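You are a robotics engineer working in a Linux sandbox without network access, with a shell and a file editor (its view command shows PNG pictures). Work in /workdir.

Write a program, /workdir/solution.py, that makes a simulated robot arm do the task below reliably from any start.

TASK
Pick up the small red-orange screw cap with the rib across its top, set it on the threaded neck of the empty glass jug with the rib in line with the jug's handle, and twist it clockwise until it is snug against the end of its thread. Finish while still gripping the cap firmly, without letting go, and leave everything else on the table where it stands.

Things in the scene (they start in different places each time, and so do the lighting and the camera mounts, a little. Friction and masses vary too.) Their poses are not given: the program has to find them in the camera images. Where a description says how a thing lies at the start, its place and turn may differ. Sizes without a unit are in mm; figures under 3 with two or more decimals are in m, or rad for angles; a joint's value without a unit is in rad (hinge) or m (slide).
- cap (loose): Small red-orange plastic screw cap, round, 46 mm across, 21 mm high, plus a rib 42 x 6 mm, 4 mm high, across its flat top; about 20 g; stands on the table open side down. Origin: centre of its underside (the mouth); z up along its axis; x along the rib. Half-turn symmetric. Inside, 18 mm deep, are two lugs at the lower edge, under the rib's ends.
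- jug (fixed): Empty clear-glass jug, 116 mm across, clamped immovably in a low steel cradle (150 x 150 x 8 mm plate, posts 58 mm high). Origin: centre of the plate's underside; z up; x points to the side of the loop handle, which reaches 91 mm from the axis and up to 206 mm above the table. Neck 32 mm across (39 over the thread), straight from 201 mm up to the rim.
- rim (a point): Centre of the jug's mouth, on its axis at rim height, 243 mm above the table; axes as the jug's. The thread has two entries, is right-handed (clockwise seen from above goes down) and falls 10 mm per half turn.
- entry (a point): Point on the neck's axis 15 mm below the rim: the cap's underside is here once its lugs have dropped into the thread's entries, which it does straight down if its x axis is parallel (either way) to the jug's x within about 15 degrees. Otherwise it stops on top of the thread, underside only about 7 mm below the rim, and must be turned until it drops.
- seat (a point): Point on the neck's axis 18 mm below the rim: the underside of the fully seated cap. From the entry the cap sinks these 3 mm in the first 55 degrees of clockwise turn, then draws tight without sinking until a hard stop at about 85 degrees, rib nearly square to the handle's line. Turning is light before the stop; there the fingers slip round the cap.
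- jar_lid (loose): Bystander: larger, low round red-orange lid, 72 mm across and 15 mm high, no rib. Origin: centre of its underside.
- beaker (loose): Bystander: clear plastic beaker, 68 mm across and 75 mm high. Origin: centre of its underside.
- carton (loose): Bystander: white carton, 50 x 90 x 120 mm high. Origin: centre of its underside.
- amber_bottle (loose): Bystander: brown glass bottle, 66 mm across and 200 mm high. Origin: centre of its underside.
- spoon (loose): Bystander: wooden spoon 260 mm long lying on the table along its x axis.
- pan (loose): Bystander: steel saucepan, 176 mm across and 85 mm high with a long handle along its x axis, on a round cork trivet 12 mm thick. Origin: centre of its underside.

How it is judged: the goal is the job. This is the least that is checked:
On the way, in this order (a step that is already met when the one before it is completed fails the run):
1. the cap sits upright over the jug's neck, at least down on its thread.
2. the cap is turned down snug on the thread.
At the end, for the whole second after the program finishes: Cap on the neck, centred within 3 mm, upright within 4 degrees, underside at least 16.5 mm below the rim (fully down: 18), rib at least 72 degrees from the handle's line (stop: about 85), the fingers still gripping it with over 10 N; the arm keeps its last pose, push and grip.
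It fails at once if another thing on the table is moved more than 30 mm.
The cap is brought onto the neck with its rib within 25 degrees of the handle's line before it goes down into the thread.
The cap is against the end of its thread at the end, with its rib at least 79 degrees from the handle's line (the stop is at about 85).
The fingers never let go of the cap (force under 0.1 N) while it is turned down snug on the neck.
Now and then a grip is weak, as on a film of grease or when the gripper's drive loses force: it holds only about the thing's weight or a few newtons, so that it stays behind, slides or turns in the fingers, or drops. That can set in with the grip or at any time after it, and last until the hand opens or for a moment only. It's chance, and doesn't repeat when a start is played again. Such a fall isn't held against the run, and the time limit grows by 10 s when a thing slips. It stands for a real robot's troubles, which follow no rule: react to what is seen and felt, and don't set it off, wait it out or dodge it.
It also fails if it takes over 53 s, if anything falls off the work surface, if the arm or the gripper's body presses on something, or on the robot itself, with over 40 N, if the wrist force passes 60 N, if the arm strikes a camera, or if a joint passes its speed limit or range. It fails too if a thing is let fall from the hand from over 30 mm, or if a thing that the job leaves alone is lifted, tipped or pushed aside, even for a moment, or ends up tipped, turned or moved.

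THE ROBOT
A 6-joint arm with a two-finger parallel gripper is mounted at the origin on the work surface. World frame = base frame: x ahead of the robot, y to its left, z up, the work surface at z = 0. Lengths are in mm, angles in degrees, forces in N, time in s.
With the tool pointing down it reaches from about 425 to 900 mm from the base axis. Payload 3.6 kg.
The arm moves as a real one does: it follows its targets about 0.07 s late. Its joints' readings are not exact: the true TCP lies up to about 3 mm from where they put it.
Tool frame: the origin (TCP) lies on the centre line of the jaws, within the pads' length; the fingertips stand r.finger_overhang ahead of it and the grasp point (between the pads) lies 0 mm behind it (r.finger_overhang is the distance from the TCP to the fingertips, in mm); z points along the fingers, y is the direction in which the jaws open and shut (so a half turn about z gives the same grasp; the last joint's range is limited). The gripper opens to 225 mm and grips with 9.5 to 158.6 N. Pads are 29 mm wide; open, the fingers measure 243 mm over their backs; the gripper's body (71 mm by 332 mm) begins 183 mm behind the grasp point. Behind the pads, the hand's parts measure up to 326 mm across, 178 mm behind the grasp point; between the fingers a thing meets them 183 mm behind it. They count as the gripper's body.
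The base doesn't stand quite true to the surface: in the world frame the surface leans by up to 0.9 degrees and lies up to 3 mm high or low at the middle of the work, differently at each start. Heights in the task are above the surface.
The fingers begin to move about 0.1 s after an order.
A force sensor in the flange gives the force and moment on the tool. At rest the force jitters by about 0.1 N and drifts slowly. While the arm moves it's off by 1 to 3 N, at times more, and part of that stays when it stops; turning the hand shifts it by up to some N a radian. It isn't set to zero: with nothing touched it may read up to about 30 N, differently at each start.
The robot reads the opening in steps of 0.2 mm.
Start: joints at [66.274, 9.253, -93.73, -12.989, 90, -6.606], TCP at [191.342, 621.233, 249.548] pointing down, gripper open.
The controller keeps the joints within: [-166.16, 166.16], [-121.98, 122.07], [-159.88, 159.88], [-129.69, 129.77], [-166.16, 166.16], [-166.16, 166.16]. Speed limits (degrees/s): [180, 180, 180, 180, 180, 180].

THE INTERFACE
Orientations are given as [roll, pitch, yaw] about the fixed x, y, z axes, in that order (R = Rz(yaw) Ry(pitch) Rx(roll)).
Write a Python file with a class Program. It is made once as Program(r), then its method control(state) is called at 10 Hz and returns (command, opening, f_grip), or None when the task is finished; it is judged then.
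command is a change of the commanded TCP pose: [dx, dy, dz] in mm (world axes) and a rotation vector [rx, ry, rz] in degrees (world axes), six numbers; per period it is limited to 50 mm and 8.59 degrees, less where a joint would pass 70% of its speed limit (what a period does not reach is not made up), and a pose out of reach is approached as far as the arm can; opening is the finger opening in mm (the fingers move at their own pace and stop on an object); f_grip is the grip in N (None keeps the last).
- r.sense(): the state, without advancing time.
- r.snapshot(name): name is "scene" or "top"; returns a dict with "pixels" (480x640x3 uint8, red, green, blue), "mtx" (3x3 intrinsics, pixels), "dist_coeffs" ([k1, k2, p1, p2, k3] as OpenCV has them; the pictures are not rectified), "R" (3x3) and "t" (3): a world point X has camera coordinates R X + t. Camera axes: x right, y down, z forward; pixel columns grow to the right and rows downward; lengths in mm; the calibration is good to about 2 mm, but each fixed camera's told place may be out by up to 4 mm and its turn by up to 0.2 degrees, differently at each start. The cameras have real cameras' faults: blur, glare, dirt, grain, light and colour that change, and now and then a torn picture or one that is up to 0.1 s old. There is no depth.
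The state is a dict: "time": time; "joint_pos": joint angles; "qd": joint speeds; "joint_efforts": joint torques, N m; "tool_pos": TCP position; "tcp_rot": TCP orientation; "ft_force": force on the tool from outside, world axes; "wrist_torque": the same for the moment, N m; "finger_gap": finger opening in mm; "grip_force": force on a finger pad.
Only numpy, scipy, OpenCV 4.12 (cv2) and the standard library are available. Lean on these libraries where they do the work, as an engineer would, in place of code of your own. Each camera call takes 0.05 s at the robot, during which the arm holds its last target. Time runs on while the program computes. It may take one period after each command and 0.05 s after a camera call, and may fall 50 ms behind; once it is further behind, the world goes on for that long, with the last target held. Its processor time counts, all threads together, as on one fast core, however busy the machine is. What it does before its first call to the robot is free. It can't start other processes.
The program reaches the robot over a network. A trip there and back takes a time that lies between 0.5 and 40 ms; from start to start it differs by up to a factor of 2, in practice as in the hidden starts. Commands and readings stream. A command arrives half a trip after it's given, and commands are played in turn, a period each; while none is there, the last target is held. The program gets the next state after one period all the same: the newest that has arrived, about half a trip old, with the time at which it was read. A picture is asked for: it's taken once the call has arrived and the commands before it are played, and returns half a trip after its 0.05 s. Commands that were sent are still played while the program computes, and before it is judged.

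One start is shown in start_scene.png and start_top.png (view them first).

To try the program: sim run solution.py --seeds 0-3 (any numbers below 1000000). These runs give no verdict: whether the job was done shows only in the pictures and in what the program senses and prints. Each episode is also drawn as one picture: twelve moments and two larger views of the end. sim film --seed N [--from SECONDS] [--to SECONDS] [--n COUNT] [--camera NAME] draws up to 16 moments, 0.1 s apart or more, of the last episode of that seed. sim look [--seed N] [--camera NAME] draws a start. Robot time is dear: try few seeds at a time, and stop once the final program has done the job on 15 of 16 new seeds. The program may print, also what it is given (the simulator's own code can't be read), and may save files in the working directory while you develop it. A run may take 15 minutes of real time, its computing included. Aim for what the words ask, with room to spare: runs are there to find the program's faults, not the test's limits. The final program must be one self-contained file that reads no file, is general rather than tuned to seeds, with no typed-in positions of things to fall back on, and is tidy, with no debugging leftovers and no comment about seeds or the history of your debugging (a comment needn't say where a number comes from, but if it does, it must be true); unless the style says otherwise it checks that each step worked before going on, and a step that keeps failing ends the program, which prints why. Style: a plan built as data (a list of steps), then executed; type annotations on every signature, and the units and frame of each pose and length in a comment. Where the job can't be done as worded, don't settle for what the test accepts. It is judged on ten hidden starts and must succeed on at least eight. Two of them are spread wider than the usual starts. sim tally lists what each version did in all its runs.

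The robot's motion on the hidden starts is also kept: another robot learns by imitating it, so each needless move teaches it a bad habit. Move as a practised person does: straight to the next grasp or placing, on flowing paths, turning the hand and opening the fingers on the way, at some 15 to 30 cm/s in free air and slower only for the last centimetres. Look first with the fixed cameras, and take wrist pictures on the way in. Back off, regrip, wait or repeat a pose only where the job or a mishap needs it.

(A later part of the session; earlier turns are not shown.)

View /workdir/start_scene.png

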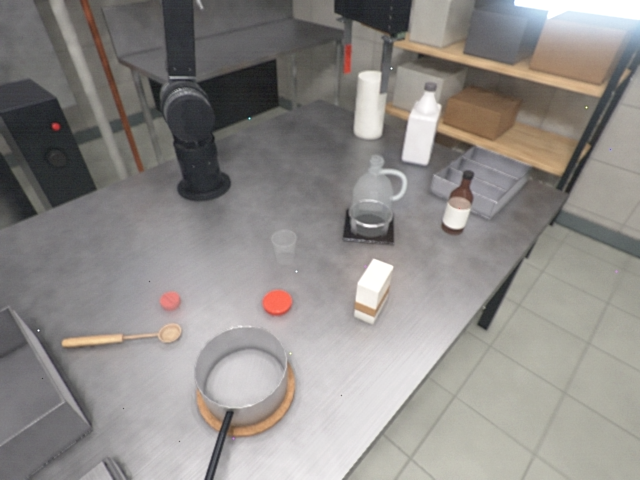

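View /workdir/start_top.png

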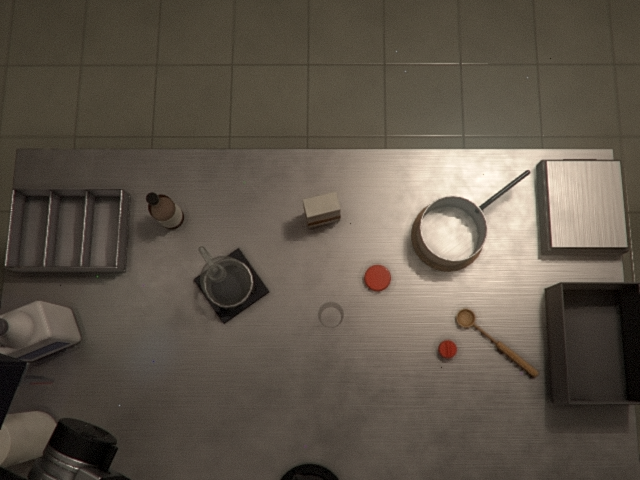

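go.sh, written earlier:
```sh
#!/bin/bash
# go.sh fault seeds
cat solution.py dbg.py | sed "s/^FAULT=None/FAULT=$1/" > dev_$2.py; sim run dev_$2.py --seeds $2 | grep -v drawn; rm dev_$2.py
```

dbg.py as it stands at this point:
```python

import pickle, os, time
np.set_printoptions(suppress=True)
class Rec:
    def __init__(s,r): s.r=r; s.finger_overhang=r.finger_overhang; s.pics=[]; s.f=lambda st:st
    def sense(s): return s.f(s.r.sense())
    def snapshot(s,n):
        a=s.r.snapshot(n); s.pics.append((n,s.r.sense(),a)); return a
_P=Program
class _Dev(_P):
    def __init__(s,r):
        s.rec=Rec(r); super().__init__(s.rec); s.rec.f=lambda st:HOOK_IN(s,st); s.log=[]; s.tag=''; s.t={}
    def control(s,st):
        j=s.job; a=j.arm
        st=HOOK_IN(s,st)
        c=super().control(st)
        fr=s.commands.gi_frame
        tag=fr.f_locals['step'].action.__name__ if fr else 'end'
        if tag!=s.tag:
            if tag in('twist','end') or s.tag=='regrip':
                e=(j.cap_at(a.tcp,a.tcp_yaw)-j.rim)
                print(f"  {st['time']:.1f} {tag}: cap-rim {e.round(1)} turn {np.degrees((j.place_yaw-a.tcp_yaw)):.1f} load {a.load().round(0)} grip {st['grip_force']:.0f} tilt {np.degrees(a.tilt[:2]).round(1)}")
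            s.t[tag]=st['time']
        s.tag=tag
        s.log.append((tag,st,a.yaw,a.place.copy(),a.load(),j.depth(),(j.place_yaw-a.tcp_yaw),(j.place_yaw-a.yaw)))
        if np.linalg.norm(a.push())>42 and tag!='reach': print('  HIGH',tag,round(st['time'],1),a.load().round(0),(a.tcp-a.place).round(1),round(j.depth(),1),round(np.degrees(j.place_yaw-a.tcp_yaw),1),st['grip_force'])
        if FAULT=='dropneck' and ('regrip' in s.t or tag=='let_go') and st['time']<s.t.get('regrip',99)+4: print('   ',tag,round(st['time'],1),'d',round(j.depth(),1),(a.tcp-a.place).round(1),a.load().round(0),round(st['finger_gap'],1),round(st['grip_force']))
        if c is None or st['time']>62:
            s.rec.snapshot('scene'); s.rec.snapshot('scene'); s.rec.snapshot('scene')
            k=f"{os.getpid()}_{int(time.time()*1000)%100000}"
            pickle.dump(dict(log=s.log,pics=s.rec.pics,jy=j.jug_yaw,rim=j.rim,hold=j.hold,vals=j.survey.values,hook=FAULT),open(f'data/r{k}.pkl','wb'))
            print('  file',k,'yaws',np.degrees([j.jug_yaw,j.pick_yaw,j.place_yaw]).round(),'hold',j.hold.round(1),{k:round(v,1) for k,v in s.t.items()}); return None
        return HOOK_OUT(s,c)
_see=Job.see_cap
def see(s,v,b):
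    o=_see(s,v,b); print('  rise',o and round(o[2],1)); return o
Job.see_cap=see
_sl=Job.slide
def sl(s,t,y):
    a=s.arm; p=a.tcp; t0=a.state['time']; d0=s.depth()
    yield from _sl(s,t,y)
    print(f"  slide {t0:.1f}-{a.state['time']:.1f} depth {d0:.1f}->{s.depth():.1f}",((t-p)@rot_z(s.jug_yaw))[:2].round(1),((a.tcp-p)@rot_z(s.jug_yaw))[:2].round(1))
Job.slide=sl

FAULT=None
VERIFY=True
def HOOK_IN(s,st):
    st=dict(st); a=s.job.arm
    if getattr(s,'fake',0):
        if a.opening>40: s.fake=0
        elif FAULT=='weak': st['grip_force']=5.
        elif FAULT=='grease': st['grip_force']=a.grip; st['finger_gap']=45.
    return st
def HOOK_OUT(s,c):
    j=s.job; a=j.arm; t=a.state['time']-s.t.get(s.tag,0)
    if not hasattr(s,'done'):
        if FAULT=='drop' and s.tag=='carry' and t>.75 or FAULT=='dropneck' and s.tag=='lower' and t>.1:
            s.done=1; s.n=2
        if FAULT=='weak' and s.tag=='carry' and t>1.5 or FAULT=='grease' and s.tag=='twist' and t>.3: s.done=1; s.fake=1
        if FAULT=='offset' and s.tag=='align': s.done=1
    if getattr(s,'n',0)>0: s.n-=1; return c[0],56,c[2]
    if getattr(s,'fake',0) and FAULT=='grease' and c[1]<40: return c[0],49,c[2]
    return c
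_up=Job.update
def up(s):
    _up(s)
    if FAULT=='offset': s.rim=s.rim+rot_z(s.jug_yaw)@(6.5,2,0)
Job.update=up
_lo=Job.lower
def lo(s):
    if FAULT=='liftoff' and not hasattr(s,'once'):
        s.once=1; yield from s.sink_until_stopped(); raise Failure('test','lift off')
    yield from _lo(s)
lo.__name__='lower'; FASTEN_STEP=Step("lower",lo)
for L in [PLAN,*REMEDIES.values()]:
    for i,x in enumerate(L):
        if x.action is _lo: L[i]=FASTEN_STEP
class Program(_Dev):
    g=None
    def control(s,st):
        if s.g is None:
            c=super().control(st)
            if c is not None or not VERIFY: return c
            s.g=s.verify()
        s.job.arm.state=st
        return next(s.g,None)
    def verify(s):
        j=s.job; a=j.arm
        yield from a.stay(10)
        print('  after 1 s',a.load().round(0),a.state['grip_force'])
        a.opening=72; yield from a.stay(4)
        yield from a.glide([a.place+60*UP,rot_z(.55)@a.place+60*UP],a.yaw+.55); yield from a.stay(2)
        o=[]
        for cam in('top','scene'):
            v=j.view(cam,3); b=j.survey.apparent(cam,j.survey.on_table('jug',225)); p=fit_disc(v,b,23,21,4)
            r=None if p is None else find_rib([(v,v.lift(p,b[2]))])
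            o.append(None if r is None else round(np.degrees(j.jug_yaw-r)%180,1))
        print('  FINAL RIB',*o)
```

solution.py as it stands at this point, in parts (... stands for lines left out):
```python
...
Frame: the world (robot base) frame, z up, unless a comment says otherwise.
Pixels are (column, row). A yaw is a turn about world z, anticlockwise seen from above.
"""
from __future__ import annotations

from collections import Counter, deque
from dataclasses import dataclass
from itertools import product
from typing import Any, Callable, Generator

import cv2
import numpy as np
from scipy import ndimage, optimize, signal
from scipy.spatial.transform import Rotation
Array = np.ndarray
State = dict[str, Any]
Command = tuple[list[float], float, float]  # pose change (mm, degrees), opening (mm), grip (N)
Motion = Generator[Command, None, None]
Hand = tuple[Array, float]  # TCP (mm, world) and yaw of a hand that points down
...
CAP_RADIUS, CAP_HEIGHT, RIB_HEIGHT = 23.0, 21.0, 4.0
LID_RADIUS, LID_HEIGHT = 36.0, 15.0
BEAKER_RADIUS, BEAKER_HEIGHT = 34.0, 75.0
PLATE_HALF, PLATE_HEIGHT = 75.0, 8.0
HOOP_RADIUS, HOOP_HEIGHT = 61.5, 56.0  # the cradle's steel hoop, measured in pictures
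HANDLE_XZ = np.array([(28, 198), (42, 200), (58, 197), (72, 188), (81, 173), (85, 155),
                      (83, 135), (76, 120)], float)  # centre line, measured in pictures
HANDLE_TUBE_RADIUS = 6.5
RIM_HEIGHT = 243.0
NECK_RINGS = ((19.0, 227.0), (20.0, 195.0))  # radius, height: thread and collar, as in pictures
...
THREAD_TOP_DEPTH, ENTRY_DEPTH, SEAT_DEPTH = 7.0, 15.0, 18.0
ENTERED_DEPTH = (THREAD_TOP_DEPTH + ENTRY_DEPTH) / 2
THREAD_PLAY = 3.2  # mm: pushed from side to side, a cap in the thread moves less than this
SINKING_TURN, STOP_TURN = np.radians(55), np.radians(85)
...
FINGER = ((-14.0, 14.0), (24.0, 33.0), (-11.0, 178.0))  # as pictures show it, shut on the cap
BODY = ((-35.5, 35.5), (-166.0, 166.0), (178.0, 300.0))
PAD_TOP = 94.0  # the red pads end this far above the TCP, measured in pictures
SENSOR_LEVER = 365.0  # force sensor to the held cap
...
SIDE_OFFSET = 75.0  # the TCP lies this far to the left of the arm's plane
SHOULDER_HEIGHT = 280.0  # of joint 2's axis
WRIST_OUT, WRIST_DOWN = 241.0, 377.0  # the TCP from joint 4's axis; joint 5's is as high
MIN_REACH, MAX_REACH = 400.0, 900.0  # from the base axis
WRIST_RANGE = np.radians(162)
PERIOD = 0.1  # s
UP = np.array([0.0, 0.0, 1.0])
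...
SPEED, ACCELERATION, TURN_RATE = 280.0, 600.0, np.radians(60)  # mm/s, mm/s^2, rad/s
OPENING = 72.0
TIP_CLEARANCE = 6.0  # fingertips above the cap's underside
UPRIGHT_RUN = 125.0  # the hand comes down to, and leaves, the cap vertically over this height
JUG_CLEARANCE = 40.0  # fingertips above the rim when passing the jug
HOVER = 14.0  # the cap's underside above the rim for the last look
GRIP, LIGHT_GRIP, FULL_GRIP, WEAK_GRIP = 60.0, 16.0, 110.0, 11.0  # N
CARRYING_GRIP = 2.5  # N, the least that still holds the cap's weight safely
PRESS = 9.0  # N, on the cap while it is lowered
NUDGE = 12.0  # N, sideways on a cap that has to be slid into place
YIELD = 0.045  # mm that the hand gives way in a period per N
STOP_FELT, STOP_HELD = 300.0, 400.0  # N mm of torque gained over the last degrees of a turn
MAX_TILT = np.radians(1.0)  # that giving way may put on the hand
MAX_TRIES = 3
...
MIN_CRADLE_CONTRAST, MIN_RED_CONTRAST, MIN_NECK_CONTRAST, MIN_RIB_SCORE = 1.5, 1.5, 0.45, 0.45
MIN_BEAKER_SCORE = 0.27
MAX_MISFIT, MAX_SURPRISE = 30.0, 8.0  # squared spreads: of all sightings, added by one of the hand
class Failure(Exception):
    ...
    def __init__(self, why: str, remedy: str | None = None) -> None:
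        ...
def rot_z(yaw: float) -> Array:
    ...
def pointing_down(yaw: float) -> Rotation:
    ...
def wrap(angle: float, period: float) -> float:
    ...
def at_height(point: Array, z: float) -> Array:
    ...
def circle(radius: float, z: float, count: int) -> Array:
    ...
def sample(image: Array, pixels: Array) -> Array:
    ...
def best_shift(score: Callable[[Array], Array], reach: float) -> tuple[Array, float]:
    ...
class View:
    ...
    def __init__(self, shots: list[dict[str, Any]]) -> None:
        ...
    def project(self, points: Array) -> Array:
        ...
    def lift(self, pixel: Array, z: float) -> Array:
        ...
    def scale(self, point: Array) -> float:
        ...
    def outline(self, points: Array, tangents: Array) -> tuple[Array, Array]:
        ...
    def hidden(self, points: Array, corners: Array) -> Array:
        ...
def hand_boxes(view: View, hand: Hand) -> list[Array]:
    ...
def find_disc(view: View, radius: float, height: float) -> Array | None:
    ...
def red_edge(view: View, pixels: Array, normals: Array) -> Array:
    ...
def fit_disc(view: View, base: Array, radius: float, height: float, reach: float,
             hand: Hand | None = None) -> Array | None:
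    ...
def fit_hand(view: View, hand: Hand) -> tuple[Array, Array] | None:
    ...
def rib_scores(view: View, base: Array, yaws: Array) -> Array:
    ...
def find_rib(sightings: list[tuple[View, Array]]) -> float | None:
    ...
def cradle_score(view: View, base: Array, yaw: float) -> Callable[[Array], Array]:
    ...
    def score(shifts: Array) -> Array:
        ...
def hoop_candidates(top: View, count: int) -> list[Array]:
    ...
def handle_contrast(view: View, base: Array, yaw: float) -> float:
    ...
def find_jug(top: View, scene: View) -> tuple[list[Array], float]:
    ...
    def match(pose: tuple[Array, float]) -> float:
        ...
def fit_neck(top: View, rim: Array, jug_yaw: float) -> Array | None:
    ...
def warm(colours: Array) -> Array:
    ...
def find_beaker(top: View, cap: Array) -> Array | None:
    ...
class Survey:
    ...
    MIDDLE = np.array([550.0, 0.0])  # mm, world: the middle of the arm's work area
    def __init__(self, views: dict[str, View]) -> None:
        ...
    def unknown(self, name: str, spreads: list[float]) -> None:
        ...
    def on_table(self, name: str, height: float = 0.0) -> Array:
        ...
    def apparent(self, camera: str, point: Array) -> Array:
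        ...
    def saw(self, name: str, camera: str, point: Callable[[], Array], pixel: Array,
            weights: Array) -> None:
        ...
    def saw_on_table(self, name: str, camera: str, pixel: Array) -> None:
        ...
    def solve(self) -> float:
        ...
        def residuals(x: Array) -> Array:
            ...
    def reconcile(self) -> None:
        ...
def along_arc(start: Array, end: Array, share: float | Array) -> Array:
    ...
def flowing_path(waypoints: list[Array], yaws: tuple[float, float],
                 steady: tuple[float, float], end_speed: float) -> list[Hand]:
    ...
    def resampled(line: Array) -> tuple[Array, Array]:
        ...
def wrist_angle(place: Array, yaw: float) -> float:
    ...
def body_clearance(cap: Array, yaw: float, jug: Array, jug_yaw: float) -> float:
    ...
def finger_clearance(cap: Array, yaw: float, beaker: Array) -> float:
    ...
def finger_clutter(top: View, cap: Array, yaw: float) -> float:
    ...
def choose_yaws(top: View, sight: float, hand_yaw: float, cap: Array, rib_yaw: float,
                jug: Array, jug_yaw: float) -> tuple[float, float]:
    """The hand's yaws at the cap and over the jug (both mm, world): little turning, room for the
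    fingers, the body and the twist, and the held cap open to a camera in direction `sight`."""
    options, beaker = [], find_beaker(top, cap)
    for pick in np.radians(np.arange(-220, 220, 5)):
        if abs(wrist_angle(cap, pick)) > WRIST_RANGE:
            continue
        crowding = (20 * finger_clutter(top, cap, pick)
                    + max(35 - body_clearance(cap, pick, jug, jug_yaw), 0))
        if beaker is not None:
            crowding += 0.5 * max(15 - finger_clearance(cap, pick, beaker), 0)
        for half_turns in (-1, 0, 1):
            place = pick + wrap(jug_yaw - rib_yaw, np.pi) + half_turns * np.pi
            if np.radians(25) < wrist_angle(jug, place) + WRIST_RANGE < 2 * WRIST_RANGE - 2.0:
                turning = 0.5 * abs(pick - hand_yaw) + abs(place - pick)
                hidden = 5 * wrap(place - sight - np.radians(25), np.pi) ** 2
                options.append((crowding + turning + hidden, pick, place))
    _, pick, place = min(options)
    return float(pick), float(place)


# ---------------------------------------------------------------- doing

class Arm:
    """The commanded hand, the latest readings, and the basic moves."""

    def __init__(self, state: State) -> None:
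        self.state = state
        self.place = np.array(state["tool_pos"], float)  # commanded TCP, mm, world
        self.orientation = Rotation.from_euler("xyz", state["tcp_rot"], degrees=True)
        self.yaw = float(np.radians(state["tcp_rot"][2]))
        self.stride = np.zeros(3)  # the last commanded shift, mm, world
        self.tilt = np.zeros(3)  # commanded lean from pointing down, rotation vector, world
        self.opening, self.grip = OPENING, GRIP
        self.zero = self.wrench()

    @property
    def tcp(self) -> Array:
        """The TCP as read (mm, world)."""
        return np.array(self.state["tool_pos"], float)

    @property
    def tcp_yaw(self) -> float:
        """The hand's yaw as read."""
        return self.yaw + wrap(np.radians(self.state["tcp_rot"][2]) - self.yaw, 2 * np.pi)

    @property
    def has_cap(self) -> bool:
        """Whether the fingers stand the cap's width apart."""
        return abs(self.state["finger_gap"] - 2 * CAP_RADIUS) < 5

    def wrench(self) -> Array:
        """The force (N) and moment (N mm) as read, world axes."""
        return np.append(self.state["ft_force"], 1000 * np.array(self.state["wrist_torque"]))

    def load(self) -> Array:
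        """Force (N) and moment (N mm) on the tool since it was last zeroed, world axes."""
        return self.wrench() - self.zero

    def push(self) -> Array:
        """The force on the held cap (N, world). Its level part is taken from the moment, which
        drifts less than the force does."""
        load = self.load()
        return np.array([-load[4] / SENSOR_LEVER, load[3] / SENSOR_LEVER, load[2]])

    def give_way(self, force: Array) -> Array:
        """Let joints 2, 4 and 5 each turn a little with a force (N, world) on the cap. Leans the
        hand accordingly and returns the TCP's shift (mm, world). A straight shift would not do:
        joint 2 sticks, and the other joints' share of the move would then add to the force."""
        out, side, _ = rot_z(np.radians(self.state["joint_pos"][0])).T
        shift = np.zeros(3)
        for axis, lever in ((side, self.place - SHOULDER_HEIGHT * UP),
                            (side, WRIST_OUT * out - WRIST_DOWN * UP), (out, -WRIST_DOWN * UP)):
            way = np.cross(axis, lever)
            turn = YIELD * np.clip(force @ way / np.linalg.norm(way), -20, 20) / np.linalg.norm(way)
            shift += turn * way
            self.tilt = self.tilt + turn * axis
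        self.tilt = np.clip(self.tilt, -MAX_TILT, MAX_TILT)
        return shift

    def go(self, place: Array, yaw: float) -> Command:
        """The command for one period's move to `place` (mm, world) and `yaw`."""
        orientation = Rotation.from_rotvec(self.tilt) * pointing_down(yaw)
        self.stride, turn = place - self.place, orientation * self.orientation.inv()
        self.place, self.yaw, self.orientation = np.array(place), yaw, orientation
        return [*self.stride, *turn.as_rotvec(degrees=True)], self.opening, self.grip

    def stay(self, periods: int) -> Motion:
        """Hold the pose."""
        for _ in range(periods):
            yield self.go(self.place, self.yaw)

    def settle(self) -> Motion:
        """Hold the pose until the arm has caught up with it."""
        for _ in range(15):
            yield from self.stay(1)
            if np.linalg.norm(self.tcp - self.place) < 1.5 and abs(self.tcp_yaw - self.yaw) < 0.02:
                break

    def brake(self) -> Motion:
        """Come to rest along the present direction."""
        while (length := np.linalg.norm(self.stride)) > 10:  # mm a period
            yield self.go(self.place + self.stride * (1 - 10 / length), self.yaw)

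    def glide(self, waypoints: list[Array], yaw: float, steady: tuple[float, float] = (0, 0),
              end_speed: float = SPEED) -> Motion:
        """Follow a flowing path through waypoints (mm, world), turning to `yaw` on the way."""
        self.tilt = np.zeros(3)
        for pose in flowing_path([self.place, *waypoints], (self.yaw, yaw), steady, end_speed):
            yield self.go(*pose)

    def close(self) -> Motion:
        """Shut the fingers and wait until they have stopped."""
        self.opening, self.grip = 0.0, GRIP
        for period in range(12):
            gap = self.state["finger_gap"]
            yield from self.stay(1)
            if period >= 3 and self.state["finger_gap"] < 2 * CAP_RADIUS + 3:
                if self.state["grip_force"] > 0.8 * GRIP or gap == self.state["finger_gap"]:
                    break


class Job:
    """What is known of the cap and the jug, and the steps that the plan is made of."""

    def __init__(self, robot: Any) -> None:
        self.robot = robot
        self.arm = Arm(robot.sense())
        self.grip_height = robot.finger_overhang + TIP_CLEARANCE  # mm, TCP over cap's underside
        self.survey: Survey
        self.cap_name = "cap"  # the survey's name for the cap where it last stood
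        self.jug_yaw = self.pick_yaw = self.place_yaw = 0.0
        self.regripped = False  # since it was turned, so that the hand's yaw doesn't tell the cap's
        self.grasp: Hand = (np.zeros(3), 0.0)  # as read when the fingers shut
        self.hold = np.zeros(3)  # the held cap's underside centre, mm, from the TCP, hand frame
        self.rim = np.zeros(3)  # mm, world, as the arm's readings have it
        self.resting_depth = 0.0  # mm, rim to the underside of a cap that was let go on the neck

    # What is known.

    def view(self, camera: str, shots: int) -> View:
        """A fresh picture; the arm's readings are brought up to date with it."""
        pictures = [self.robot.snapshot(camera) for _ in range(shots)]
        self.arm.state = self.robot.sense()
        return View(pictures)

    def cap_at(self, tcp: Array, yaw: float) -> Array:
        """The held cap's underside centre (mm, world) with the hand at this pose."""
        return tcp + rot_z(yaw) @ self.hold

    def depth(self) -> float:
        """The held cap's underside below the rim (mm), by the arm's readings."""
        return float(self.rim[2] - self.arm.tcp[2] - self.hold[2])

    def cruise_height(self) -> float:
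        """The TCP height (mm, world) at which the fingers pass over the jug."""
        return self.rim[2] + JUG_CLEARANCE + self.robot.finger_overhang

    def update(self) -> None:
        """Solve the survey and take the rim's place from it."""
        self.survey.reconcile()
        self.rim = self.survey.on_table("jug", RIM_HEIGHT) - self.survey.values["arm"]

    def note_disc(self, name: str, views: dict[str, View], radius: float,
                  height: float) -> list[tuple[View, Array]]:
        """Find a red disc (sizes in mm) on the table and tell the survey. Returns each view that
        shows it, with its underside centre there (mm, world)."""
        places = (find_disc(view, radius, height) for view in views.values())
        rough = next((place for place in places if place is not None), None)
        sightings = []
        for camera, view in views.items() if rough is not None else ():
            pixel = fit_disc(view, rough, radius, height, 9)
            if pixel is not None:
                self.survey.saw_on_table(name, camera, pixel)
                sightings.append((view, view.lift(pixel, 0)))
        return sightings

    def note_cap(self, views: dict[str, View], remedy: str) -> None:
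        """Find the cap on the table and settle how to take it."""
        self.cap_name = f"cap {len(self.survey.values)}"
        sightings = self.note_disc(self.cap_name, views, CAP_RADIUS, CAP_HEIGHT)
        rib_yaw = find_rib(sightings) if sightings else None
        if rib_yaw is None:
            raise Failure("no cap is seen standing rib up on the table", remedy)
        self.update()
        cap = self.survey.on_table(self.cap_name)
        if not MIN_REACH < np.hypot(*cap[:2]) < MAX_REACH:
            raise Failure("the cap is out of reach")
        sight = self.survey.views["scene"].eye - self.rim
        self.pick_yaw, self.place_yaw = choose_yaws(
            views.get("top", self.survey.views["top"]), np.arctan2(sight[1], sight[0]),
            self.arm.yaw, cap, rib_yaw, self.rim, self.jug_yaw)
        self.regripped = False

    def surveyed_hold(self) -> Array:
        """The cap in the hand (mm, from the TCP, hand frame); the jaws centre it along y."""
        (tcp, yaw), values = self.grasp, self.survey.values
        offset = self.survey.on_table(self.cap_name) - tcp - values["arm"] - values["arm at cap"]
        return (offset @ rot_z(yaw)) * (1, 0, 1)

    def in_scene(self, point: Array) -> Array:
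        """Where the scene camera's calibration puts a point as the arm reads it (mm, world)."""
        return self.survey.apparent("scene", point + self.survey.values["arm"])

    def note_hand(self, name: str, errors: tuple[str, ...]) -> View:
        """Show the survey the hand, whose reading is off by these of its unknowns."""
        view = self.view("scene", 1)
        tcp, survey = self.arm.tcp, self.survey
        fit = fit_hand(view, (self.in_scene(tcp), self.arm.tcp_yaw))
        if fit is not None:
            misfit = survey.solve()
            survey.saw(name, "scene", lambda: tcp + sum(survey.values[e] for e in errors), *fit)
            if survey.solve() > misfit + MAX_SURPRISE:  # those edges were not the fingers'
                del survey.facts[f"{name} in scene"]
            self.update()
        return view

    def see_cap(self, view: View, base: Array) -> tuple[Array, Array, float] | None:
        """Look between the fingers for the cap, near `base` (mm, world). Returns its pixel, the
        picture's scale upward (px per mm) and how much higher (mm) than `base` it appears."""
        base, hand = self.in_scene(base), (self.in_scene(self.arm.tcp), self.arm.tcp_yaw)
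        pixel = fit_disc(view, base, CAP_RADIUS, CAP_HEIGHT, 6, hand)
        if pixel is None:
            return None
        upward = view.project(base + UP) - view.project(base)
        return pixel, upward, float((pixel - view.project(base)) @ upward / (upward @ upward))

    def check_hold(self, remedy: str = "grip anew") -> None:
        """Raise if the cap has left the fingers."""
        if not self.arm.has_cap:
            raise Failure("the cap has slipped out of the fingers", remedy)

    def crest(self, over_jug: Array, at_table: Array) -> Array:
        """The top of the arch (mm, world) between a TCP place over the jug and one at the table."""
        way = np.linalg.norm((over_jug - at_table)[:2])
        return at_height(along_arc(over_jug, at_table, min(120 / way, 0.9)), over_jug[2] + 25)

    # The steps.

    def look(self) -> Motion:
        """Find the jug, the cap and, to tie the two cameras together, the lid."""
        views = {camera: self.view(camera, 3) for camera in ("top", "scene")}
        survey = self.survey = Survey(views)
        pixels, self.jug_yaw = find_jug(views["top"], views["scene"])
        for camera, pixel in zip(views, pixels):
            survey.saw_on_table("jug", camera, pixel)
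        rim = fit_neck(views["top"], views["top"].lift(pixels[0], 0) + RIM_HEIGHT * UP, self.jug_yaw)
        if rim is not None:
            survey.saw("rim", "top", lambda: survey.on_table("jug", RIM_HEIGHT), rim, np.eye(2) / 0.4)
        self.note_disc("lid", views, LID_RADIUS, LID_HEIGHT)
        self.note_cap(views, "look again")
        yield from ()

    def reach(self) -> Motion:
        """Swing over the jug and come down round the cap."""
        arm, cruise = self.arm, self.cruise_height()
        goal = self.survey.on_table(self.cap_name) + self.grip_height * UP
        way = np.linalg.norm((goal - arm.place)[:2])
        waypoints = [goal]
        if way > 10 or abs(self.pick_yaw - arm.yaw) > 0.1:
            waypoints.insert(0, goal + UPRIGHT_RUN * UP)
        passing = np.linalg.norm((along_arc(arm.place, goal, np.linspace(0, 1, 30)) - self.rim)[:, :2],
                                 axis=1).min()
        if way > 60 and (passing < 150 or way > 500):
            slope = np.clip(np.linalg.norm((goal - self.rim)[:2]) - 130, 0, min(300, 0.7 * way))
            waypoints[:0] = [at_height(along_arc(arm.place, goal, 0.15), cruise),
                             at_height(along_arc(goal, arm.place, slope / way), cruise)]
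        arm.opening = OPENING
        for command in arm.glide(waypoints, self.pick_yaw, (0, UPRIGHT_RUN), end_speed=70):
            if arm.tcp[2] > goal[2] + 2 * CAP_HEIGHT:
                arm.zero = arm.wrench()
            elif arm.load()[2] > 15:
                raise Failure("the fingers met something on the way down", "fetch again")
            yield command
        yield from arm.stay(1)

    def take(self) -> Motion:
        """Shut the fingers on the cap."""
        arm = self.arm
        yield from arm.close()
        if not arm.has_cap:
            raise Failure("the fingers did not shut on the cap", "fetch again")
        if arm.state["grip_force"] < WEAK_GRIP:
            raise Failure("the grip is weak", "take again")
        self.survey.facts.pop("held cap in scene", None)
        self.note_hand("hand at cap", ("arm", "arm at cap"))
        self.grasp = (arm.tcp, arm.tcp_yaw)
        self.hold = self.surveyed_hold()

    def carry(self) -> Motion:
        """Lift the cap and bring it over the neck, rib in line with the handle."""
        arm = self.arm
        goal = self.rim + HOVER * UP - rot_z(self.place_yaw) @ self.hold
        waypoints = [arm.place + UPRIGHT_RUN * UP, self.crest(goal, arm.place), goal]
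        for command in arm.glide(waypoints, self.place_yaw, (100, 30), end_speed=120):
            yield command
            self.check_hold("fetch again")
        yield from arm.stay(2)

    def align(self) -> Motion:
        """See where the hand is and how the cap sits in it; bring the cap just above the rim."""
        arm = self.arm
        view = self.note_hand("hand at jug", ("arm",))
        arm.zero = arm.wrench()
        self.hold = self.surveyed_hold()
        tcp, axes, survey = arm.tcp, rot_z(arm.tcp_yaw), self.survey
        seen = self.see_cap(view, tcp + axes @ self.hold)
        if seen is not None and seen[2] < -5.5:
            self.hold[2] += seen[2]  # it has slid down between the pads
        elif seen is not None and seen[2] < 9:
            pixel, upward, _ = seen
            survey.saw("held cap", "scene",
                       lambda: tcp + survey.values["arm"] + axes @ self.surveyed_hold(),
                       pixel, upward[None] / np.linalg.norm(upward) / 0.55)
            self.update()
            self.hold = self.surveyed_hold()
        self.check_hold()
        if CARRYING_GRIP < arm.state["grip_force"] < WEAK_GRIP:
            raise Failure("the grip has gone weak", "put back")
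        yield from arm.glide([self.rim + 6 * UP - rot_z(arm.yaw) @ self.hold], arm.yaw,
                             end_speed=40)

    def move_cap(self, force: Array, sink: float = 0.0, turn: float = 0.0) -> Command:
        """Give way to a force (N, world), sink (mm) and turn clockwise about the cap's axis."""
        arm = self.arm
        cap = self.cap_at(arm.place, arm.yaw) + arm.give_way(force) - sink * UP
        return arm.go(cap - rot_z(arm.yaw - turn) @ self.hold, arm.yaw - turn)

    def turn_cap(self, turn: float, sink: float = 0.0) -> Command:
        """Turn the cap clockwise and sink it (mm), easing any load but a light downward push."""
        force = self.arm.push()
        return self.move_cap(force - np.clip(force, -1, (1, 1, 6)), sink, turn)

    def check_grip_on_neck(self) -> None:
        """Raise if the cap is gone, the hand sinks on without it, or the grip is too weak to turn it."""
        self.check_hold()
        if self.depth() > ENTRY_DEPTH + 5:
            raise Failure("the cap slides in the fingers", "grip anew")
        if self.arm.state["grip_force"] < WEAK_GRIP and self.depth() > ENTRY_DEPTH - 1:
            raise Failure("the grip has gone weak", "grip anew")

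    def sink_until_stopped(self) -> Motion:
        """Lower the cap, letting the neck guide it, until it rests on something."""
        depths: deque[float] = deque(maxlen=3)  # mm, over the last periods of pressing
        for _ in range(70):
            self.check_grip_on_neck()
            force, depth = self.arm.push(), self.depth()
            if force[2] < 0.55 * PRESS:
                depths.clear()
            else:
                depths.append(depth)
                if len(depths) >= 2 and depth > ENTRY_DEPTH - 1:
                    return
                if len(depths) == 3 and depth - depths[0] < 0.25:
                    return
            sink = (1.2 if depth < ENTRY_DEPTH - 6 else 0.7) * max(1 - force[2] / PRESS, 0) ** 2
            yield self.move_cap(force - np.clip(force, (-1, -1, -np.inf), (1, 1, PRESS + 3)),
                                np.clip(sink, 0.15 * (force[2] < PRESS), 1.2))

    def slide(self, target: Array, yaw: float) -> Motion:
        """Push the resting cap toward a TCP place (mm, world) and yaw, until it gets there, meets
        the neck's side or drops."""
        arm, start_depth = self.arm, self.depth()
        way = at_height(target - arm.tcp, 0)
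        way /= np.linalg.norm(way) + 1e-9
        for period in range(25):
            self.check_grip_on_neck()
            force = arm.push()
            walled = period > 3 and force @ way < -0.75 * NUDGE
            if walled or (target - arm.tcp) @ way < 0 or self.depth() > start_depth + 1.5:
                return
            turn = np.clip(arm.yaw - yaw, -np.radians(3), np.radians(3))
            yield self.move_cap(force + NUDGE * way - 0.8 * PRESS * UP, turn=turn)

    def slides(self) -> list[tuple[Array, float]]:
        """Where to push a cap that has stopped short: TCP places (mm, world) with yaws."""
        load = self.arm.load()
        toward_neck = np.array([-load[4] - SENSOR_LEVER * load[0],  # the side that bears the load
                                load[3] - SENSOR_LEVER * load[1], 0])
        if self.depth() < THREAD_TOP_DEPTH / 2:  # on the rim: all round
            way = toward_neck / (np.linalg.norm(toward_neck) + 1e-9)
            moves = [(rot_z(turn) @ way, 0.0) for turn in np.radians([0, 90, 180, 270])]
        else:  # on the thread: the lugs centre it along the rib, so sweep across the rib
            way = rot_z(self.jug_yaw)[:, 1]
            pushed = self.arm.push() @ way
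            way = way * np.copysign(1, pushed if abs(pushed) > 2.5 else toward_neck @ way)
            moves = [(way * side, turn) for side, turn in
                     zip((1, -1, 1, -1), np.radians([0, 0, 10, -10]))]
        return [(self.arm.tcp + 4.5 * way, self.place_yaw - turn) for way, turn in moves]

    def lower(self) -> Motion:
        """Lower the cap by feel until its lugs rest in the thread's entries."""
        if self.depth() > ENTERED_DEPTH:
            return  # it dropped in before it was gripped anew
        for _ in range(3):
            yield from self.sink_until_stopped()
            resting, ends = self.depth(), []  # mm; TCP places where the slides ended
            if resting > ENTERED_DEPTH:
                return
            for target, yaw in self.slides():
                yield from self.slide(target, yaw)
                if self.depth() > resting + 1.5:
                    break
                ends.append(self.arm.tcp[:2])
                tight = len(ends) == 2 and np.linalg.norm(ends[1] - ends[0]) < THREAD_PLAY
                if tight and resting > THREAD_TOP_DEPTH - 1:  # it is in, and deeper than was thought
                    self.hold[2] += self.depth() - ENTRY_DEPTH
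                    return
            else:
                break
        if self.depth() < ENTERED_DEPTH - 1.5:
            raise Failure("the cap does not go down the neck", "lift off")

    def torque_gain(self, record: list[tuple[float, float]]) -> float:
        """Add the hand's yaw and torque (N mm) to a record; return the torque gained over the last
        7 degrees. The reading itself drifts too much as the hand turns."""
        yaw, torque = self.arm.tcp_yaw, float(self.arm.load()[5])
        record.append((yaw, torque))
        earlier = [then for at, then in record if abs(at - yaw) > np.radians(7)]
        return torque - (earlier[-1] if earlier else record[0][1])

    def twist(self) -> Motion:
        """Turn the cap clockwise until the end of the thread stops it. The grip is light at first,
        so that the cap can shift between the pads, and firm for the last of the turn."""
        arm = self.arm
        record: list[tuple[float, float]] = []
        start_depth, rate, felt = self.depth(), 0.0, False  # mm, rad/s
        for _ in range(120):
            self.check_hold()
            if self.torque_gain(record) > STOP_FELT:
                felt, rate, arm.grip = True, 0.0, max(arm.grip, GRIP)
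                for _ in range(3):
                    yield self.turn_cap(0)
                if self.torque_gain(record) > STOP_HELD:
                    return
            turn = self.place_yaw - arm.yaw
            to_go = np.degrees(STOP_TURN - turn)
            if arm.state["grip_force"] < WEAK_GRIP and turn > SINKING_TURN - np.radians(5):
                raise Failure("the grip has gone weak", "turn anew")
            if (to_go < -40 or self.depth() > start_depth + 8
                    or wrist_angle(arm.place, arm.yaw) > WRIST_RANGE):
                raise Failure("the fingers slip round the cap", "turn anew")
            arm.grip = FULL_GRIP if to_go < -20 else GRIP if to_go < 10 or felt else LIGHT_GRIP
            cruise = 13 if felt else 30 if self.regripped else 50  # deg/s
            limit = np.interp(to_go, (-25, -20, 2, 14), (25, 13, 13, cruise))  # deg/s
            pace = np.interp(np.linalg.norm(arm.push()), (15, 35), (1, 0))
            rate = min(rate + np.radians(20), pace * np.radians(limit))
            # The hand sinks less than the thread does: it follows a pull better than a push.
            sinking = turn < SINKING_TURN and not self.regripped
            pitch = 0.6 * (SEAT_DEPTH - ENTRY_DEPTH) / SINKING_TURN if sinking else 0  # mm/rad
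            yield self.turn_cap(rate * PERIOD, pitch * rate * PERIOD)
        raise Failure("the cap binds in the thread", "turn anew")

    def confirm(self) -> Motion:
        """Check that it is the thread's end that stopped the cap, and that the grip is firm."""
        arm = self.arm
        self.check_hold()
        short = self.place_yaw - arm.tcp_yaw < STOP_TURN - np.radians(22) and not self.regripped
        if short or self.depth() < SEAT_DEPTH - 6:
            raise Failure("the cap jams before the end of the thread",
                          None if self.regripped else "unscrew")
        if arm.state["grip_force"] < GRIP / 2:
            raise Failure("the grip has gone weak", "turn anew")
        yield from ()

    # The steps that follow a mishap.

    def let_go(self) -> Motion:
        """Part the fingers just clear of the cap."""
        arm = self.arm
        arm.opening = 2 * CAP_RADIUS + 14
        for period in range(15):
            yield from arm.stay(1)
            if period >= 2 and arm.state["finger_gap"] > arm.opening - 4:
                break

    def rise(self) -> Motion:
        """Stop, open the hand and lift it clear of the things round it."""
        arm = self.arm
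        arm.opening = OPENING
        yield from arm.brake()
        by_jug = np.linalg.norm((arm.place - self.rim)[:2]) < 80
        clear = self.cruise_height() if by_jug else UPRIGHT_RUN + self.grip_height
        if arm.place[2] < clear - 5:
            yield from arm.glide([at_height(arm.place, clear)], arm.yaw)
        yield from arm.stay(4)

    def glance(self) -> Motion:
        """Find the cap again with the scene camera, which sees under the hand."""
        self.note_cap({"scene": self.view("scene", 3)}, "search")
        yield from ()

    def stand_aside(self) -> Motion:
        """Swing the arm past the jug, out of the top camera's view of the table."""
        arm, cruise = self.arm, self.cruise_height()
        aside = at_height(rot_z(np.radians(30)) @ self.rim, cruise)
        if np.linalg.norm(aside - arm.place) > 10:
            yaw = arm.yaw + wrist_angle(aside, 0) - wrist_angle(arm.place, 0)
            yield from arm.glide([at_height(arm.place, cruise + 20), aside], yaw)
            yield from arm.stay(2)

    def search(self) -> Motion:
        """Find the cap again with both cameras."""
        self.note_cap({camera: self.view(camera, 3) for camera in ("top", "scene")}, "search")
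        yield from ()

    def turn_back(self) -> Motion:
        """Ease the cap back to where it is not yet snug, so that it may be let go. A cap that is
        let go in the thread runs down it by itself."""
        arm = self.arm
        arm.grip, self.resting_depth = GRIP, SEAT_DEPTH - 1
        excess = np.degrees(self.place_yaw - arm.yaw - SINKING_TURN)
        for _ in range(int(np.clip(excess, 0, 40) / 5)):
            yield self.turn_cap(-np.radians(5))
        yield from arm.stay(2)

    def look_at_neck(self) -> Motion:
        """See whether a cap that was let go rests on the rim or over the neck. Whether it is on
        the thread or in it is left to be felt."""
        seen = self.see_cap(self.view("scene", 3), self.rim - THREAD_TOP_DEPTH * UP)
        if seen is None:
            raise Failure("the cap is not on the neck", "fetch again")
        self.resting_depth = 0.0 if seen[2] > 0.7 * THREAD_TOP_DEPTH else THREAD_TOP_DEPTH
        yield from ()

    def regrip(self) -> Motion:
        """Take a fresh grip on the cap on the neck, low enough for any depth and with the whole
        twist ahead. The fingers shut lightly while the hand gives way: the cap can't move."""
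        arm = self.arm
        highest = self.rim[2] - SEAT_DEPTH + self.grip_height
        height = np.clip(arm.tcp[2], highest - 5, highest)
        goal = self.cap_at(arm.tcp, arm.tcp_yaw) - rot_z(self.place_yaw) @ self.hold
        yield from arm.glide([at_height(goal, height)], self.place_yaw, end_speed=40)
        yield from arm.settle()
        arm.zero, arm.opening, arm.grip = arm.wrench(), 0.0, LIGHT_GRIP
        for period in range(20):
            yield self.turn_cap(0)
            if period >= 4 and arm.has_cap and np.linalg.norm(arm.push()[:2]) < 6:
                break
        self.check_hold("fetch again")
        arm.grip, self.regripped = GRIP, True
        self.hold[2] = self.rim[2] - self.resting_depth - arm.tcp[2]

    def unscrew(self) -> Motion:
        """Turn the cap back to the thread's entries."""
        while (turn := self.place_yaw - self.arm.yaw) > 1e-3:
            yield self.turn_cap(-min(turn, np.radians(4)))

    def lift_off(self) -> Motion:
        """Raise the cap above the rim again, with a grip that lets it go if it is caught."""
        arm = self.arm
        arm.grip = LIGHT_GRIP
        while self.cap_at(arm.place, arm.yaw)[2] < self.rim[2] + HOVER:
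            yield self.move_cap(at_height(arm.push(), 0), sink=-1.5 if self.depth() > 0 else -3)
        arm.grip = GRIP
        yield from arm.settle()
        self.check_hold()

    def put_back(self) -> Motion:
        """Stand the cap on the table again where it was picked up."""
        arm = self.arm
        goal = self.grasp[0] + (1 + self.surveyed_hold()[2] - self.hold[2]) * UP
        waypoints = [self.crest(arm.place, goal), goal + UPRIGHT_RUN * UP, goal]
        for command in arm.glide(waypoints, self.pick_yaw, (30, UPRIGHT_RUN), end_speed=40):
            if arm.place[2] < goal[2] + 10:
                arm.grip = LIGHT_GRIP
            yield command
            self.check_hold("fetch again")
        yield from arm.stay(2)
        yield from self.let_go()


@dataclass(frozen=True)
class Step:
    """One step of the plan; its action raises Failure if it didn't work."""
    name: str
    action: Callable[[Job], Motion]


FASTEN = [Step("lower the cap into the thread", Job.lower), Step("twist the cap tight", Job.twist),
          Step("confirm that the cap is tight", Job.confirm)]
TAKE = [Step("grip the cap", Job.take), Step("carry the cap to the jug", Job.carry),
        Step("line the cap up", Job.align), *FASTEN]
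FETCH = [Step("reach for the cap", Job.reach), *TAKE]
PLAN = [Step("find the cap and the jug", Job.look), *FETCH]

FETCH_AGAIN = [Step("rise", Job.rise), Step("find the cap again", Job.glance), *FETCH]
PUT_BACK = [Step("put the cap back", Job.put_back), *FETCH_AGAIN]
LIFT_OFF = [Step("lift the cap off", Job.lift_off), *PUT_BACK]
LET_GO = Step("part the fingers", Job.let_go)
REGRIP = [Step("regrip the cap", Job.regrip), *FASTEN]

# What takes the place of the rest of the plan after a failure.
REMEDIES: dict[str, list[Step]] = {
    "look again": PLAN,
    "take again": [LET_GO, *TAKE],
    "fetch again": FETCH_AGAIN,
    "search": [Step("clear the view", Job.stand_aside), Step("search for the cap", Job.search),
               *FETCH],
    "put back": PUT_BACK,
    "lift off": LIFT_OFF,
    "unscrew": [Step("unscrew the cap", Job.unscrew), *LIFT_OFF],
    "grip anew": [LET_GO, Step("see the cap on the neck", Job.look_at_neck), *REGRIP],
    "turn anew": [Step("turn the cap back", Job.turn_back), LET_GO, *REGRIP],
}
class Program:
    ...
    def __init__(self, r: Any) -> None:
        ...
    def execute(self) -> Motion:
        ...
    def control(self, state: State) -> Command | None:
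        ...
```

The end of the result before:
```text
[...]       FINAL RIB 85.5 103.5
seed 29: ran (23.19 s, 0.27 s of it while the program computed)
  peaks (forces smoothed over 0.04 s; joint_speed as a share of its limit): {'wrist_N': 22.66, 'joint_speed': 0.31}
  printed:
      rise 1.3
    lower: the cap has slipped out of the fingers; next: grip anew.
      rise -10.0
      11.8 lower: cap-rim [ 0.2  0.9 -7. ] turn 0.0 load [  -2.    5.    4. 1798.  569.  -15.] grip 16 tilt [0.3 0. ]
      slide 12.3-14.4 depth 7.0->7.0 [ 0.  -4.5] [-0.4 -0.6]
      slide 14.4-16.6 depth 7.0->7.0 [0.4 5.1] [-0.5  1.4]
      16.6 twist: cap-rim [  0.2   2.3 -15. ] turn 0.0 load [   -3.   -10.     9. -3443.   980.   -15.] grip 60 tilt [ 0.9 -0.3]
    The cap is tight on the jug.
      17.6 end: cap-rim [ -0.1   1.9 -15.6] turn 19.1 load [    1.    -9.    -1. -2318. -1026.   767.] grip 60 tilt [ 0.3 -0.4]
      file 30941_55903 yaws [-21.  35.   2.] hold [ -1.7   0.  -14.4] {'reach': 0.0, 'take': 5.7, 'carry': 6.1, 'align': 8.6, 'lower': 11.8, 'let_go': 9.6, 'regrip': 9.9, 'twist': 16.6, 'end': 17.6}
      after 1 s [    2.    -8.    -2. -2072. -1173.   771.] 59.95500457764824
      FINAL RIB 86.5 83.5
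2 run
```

```bash
cd /workdir && ./go.sh "'drop'" 20-21 | grep -v "^        "
```

```text
seed 20: ran (26.05 s, 0.53 s of it while the program computed)
  peaks (forces smoothed over 0.04 s; joint_speed as a share of its limit): {'wrist_N': 20.32, 'joint_speed': 0.28}
  printed:
    carry the cap to the jug: the cap has slipped out of the fingers; next: fetch again.
      rise 1.6
      slide 16.4-16.8 depth 7.4->8.9 [-0.  -4.5] [-0.2 -1.6]
      17.7 twist: cap-rim [  0.3  -1.9 -13. ] turn 0.0 load [ -2.   1.  10. 224. 567. -22.] grip 60 tilt [-0.3  0. ]
    The cap is tight on the jug.
      20.5 end: cap-rim [ -0.8  -1.9 -16.4] turn 91.0 load [ -11.    4.   10. -116. 5520. 1402.] grip 60 tilt [-0.2  0.3]
      file 2125_74147 yaws [  2. 105. 146.] hold [ -0.2   0.  -17.3] {'reach': 8.6, 'take': 10.3, 'carry': 10.7, 'rise': 8.0, 'align': 14.1, 'lower': 14.6, 'twist': 17.7, 'end': 20.5}
      after 1 s [ -11.    4.   10.  -42. 5482. 1388.] 60.00192868115846
      FINAL RIB 84.5 84.5
seed 21: ran (27.86 s, 0.42 s of it while the program computed)
  peaks (forces smoothed over 0.04 s; joint_speed as a share of its limit): {'wrist_N': 22.0, 'joint_speed': 0.41}
  printed:
    carry the cap to the jug: the cap has slipped out of the fingers; next: fetch again.
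      rise 1.8
      slide 15.3-16.3 depth 10.5->12.3 [ 0.  -4.5] [-1.2 -2.3]
      17.2 twist: cap-rim [ -2.1  -0.6 -14.9] turn 0.0 load [   0.    3.   10. 1000. -118.  -24.] grip 60 tilt [-0.1  0.3]
    twist the cap tight: the grip has gone weak; next: turn anew.
      20.6 twist: cap-rim [ -2.5  -0.1 -17. ] turn 0.0 load [    5.     1.    -1.   561. -1692.    44.] grip 16 tilt [ 0.  -0.1]
    The cap is tight on the jug.
      22.3 end: cap-rim [ -1.7   1.5 -15.7] turn 38.9 load [    9.     4.    -3.  1615. -2728.   866.] grip 60 tilt [ 0.2 -0.3]
      file 2124_88312 yaws [-38.  20. 116.] hold [ -3.8  -0.  -16.1] {'reach': 7.6, 'take': 9.5, 'carry': 9.9, 'rise': 7.1, 'align': 13.0, 'lower': 13.5, 'twist': 20.6, 'turn_back': 18.3, 'let_go': 18.5, 'regrip': 18.8, 'end': 22.3}
      after 1 s [    8.     4.    -2.  1429. -2087.   869.] 60.059193965917075
      FINAL RIB 84.0 81.0
2 run
```

```bash
cd /workdir && python3 - <<'EOF'
import pickle,glob,os,numpy as np
for f in sorted(glob.glob('data/r*.pkl'),key=os.path.getmtime)[8:]:
    d=pickle.load(open(f,'rb')); g=np.array([l[1]['grip_force'] for l in d['log'] if l[0] in('twist',)])
    w=[(l[0],round(l[1]['time'],1),round(l[1]['grip_force'],1)) for l in d['log'] if l[0] in('carry','align','lower','twist','turn_back','put_back') and l[1]['grip_force']<13 and abs(l[1]['finger_gap']-45)<3]
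    print(f[5:-4],d.get('hook'),np.sort(g)[:3].round(1),len(w),w[:2],w[-1:])
EOF
```

```text
r26322_9717 None [20. 20. 20.] 49 [('carry', 6.7, 5.0), ('carry', 6.8, 4.8)] [('lower', 11.6, 4.8)]
r26318_14764 None [20. 20. 20.] 0 [] []
r27233_34493 None [20. 20. 20.] 0 [] []
r27451_46410 None [20. 20. 20.] 0 [] []
r27814_52486 None [20. 20. 20.] 0 [] []
r27076_87031 None [1.2 1.5 1.5] 60 [('carry', 6.7, 0.7), ('carry', 6.8, 0.6)] [('turn_back', 23.8, 1.5)]
r1898_33409 None [16. 16. 16.] 0 [] []
r1900_37347 None [16. 16. 16.] 0 [] []
r1902_41537 None [16. 16. 16.] 0 [] []
r1903_54863 None [16. 16. 16.] 0 [] []
r3276_72264 None [15.9 15.9 15.9] 0 [] []
r3873_86904 None [15.9 15.9 15.9] 0 [] []
r4843_97636 None [16. 16. 16.] 0 [] []
r3381_99977 None [0.7 0.7 0.7] 9 [('twist', 16.1, 6.5), ('twist', 16.2, 0.8)] [('turn_back', 16.9, 0.7)]
r11089_79621 drop [] 0 [] []
r14799_26419 weak [16. 16. 16.] 39 [('carry', 8.4, 5.0), ('carry', 8.5, 5.0)] [('lower', 12.3, 5.0)]
r16442_66678 grease [15.9 16.  16. ] 0 [] []
r19584_80615 offset [16. 16. 16.] 0 [] []
r21178_48203 liftoff [16. 16. 16.] 0 [] []
r25185_88040 weak [16. 16. 16.] 43 [('carry', 6.9, 5.0), ('carry', 7.0, 5.0)] [('put_back', 11.2, 5.0)]
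r27027_49861 grease [15.9 16.  16. ] 0 [] []
r29641_2835 dropneck [15.3 15.3 15.3] 0 [] []
r30941_55903 dropneck [15.8 15.9 15.9] 0 [] []
r30939_82450 dropneck [15.8 15.8 15.9] 62 [('carry', 7.5, 9.4), ('carry', 7.6, 9.0)] [('carry', 19.0, 1.7)]
r2125_74147 drop [16. 16. 16.] 0 [] []
r2124_88312 drop [0.4 0.5 0.5] 9 [('twist', 17.5, 4.8), ('twist', 17.6, 0.5)] [('turn_back', 18.3, 0.5)]
```

```bash
cd /workdir && cat > e1.py <<'EOF'
exec(open('ed.py').read())
rep('''        for command in arm.glide(waypoints, self.place_yaw, (100, 30), end_speed=120):
            yield command
            self.check_hold("fetch again")
        yield from arm.stay(2)
''','''        weak_periods = 0
        for command in chain(arm.glide(waypoints, self.place_yaw, (100, 30), end_speed=120),
                             arm.stay(2)):
            yield command
            self.check_hold("fetch again")
            # A grip too weak even to carry the cap back is renewed on the neck instead.
            weak = CARRYING_GRIP < arm.state["grip_force"] < WEAK_GRIP
            weak_periods = weak_periods + 1 if weak else 0
            if weak_periods == 3:
                raise Failure("the grip has gone weak", "put back")
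''')
rep('import product','import chain, product')
rep('''        if CARRYING_GRIP < arm.state["grip_force"] < WEAK_GRIP:
            raise Failure("the grip has gone weak", "put back")
        yield from arm.glide([self.rim''','''        yield from arm.glide([self.rim''')
rep('''        waypoints = [self.crest(arm.place, goal), goal + UPRIGHT_RUN * UP, goal]
''','''        yield from arm.brake()
        waypoints = [goal]
        if np.linalg.norm((goal - arm.place)[:2]) > 15:
            waypoints.insert(0, goal + UPRIGHT_RUN * UP)
        if np.linalg.norm((self.rim - arm.place)[:2]) < 100:
            waypoints.insert(0, self.crest(arm.place, goal))
''')
rep('''            if arm.state["grip_force"] < WEAK_GRIP and turn > SINKING_TURN - np.radians(5):
                raise Failure("the grip has gone weak", "turn anew")''','''            if arm.state["grip_force"] < WEAK_GRIP and turn > self.loose_turn() - np.radians(5):
                raise Failure("the grip has gone weak", "back off")''')
rep('''        if arm.state["grip_force"] < GRIP / 2:
            raise Failure("the grip has gone weak", "turn anew")''','''        if arm.state["grip_force"] < GRIP / 2:
            raise Failure("the grip has gone weak", "back off")''')
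rep('''    def cruise_height(''','''    def loose_turn(self) -> float:
        """How far the hand may have turned with the cap still loose enough to be let go."""
        return 0.0 if self.regripped else SINKING_TURN

    def cruise_height(''')
rep('self.place_yaw - arm.yaw - SINKING_TURN)','self.place_yaw - arm.yaw - self.loose_turn())')
rep('''    def look_at_neck(''','''    def feel_grip(self) -> Motion:
        """Check whether the grip is firm enough to go on without letting go."""
        if self.arm.state["grip_force"] < GRIP / 2:
            raise Failure("the grip is still weak", "renew grip")
        yield from ()

    def look_at_neck(''')
rep('''    "turn anew": [Step("turn the cap back", Job.turn_back), LET_GO, *REGRIP],
''','''    "back off": [TURN_BACK, Step("keep the grip", Job.feel_grip), *TWIST],
    "turn anew": [TURN_BACK, LET_GO, *REGRIP],
    "renew grip": [LET_GO, *REGRIP],
''')
rep('''LET_GO = ''','''TURN_BACK = Step("turn the cap back", Job.turn_back)
LET_GO = ''')
rep('FASTEN = [','TAKE = [','''TWIST = [Step("twist the cap tight", Job.twist), Step("confirm that the cap is tight", Job.confirm)]
FASTEN = [Step("lower the cap into the thread", Job.lower), *TWIST]
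''')
EOF
python3 e1.py; sed -i "s/FAULT=='weak' and s.tag=='carry' and t>1.5/FAULT=='weak' and s.tag=='carry' and t>.2 or FAULT=='weak2' and s.tag=='carry' and t>1.7/; s/elif FAULT=='weak': /elif FAULT in('weak','weak2'): /" dbg.py; ./go.sh "'weak'" 30-30; ./go.sh "'weak2'" 31-31; awk 'length>100{print FILENAME":"FNR": "length}' solution.py
```

```text
seed 30: ran (31.99 s, 0.62 s of it while the program computed)
  peaks (forces smoothed over 0.04 s; joint_speed as a share of its limit): {'wrist_N': 25.68, 'joint_speed': 0.36}
  printed:
    carry the cap to the jug: the grip has gone weak; next: put back.
    carry the cap to the jug: the cap has slipped out of the fingers; next: fetch again.
      rise -0.6
    lower: the grip has gone weak; next: grip anew.
      rise -10.3
      21.9 lower: cap-rim [-0.1  2.2 -7. ] turn -0.0 load [   2.    3.   -0. 1071. -580.   23.] grip 16 tilt [ 0. -0.]
      slide 22.3-23.9 depth 7.3->7.1 [ 0.  -4.5] [-0.4 -0.5]
      slide 23.9-26.1 depth 7.1->7.2 [0.4 5. ] [-0.4  1.4]
      26.1 twist: cap-rim [ -0.    3.4 -15. ] turn 0.1 load [    3.   -10.     7. -3597.  -922.    18.] grip 60 tilt [ 0.9 -0.3]
    The cap is tight on the jug.
      26.6 end: cap-rim [ -0.6   4.4 -15.1] turn 4.4 load [   -7.   -12.     7. -4812.  3010.   737.] grip 60 tilt [ 0.6 -0.1]
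      file 5003_42443 yaws [  9. 130. 148.] hold [  1.1   0.  -14.5] {'reach': 12.7, 'take': 14.3, 'carry': 14.7, 'put_back': 5.8, 'rise': 11.4, 'align': 17.2, 'lower': 21.9, 'let_go': 20.4, 'regrip': 20.7, 'twist': 26.1, 'end': 26.6}
      after 1 s [   -7.   -10.     9. -3968.  2424.   747.] 60.05747717877966
      FINAL RIB 86.5 80.5
1 run
seed 31: ran (29.6 s, 0.47 s of it while the program computed)
  peaks (forces smoothed over 0.04 s; joint_speed as a share of its limit): {'wrist_N': 33.94, 'joint_speed': 0.28}
  printed:
    carry the cap to the jug: the grip has gone weak; next: put back.
      rise 2.2
      20.8 twist: cap-rim [  0.8   0.3 -14.2] turn 0.0 load [ -2.   1.   9. 264. 759. -29.] grip 60 tilt [ 0.1 -0. ]
    The cap is tight on the jug.
      24.2 end: cap-rim [ -1.5  -0.3 -17.8] turn 87.7 load [    4.    -1.    -9.  -387. -2767.   637.] grip 60 tilt [0.  0.1]
      file 7136_6120 yaws [ -2. -10. -22.] hold [ -0.5  -0.  -17.1] {'reach': 13.2, 'take': 14.7, 'carry': 15.1, 'put_back': 8.4, 'rise': 11.8, 'align': 18.1, 'lower': 18.5, 'twist': 20.8, 'end': 24.2}
      after 1 s [    5.    -1.    -9.  -402. -2798.   621.] 59.953869242672226
      FINAL RIB 88.0 85.0
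1 run
solution.py:244: 101
solution.py:404: 102
solution.py:411: 103
solution.py:553: 101
solution.py:807: 101
solution.py:809: 102
solution.py:822: 103
solution.py:899: 105
solution.py:970: 101
```

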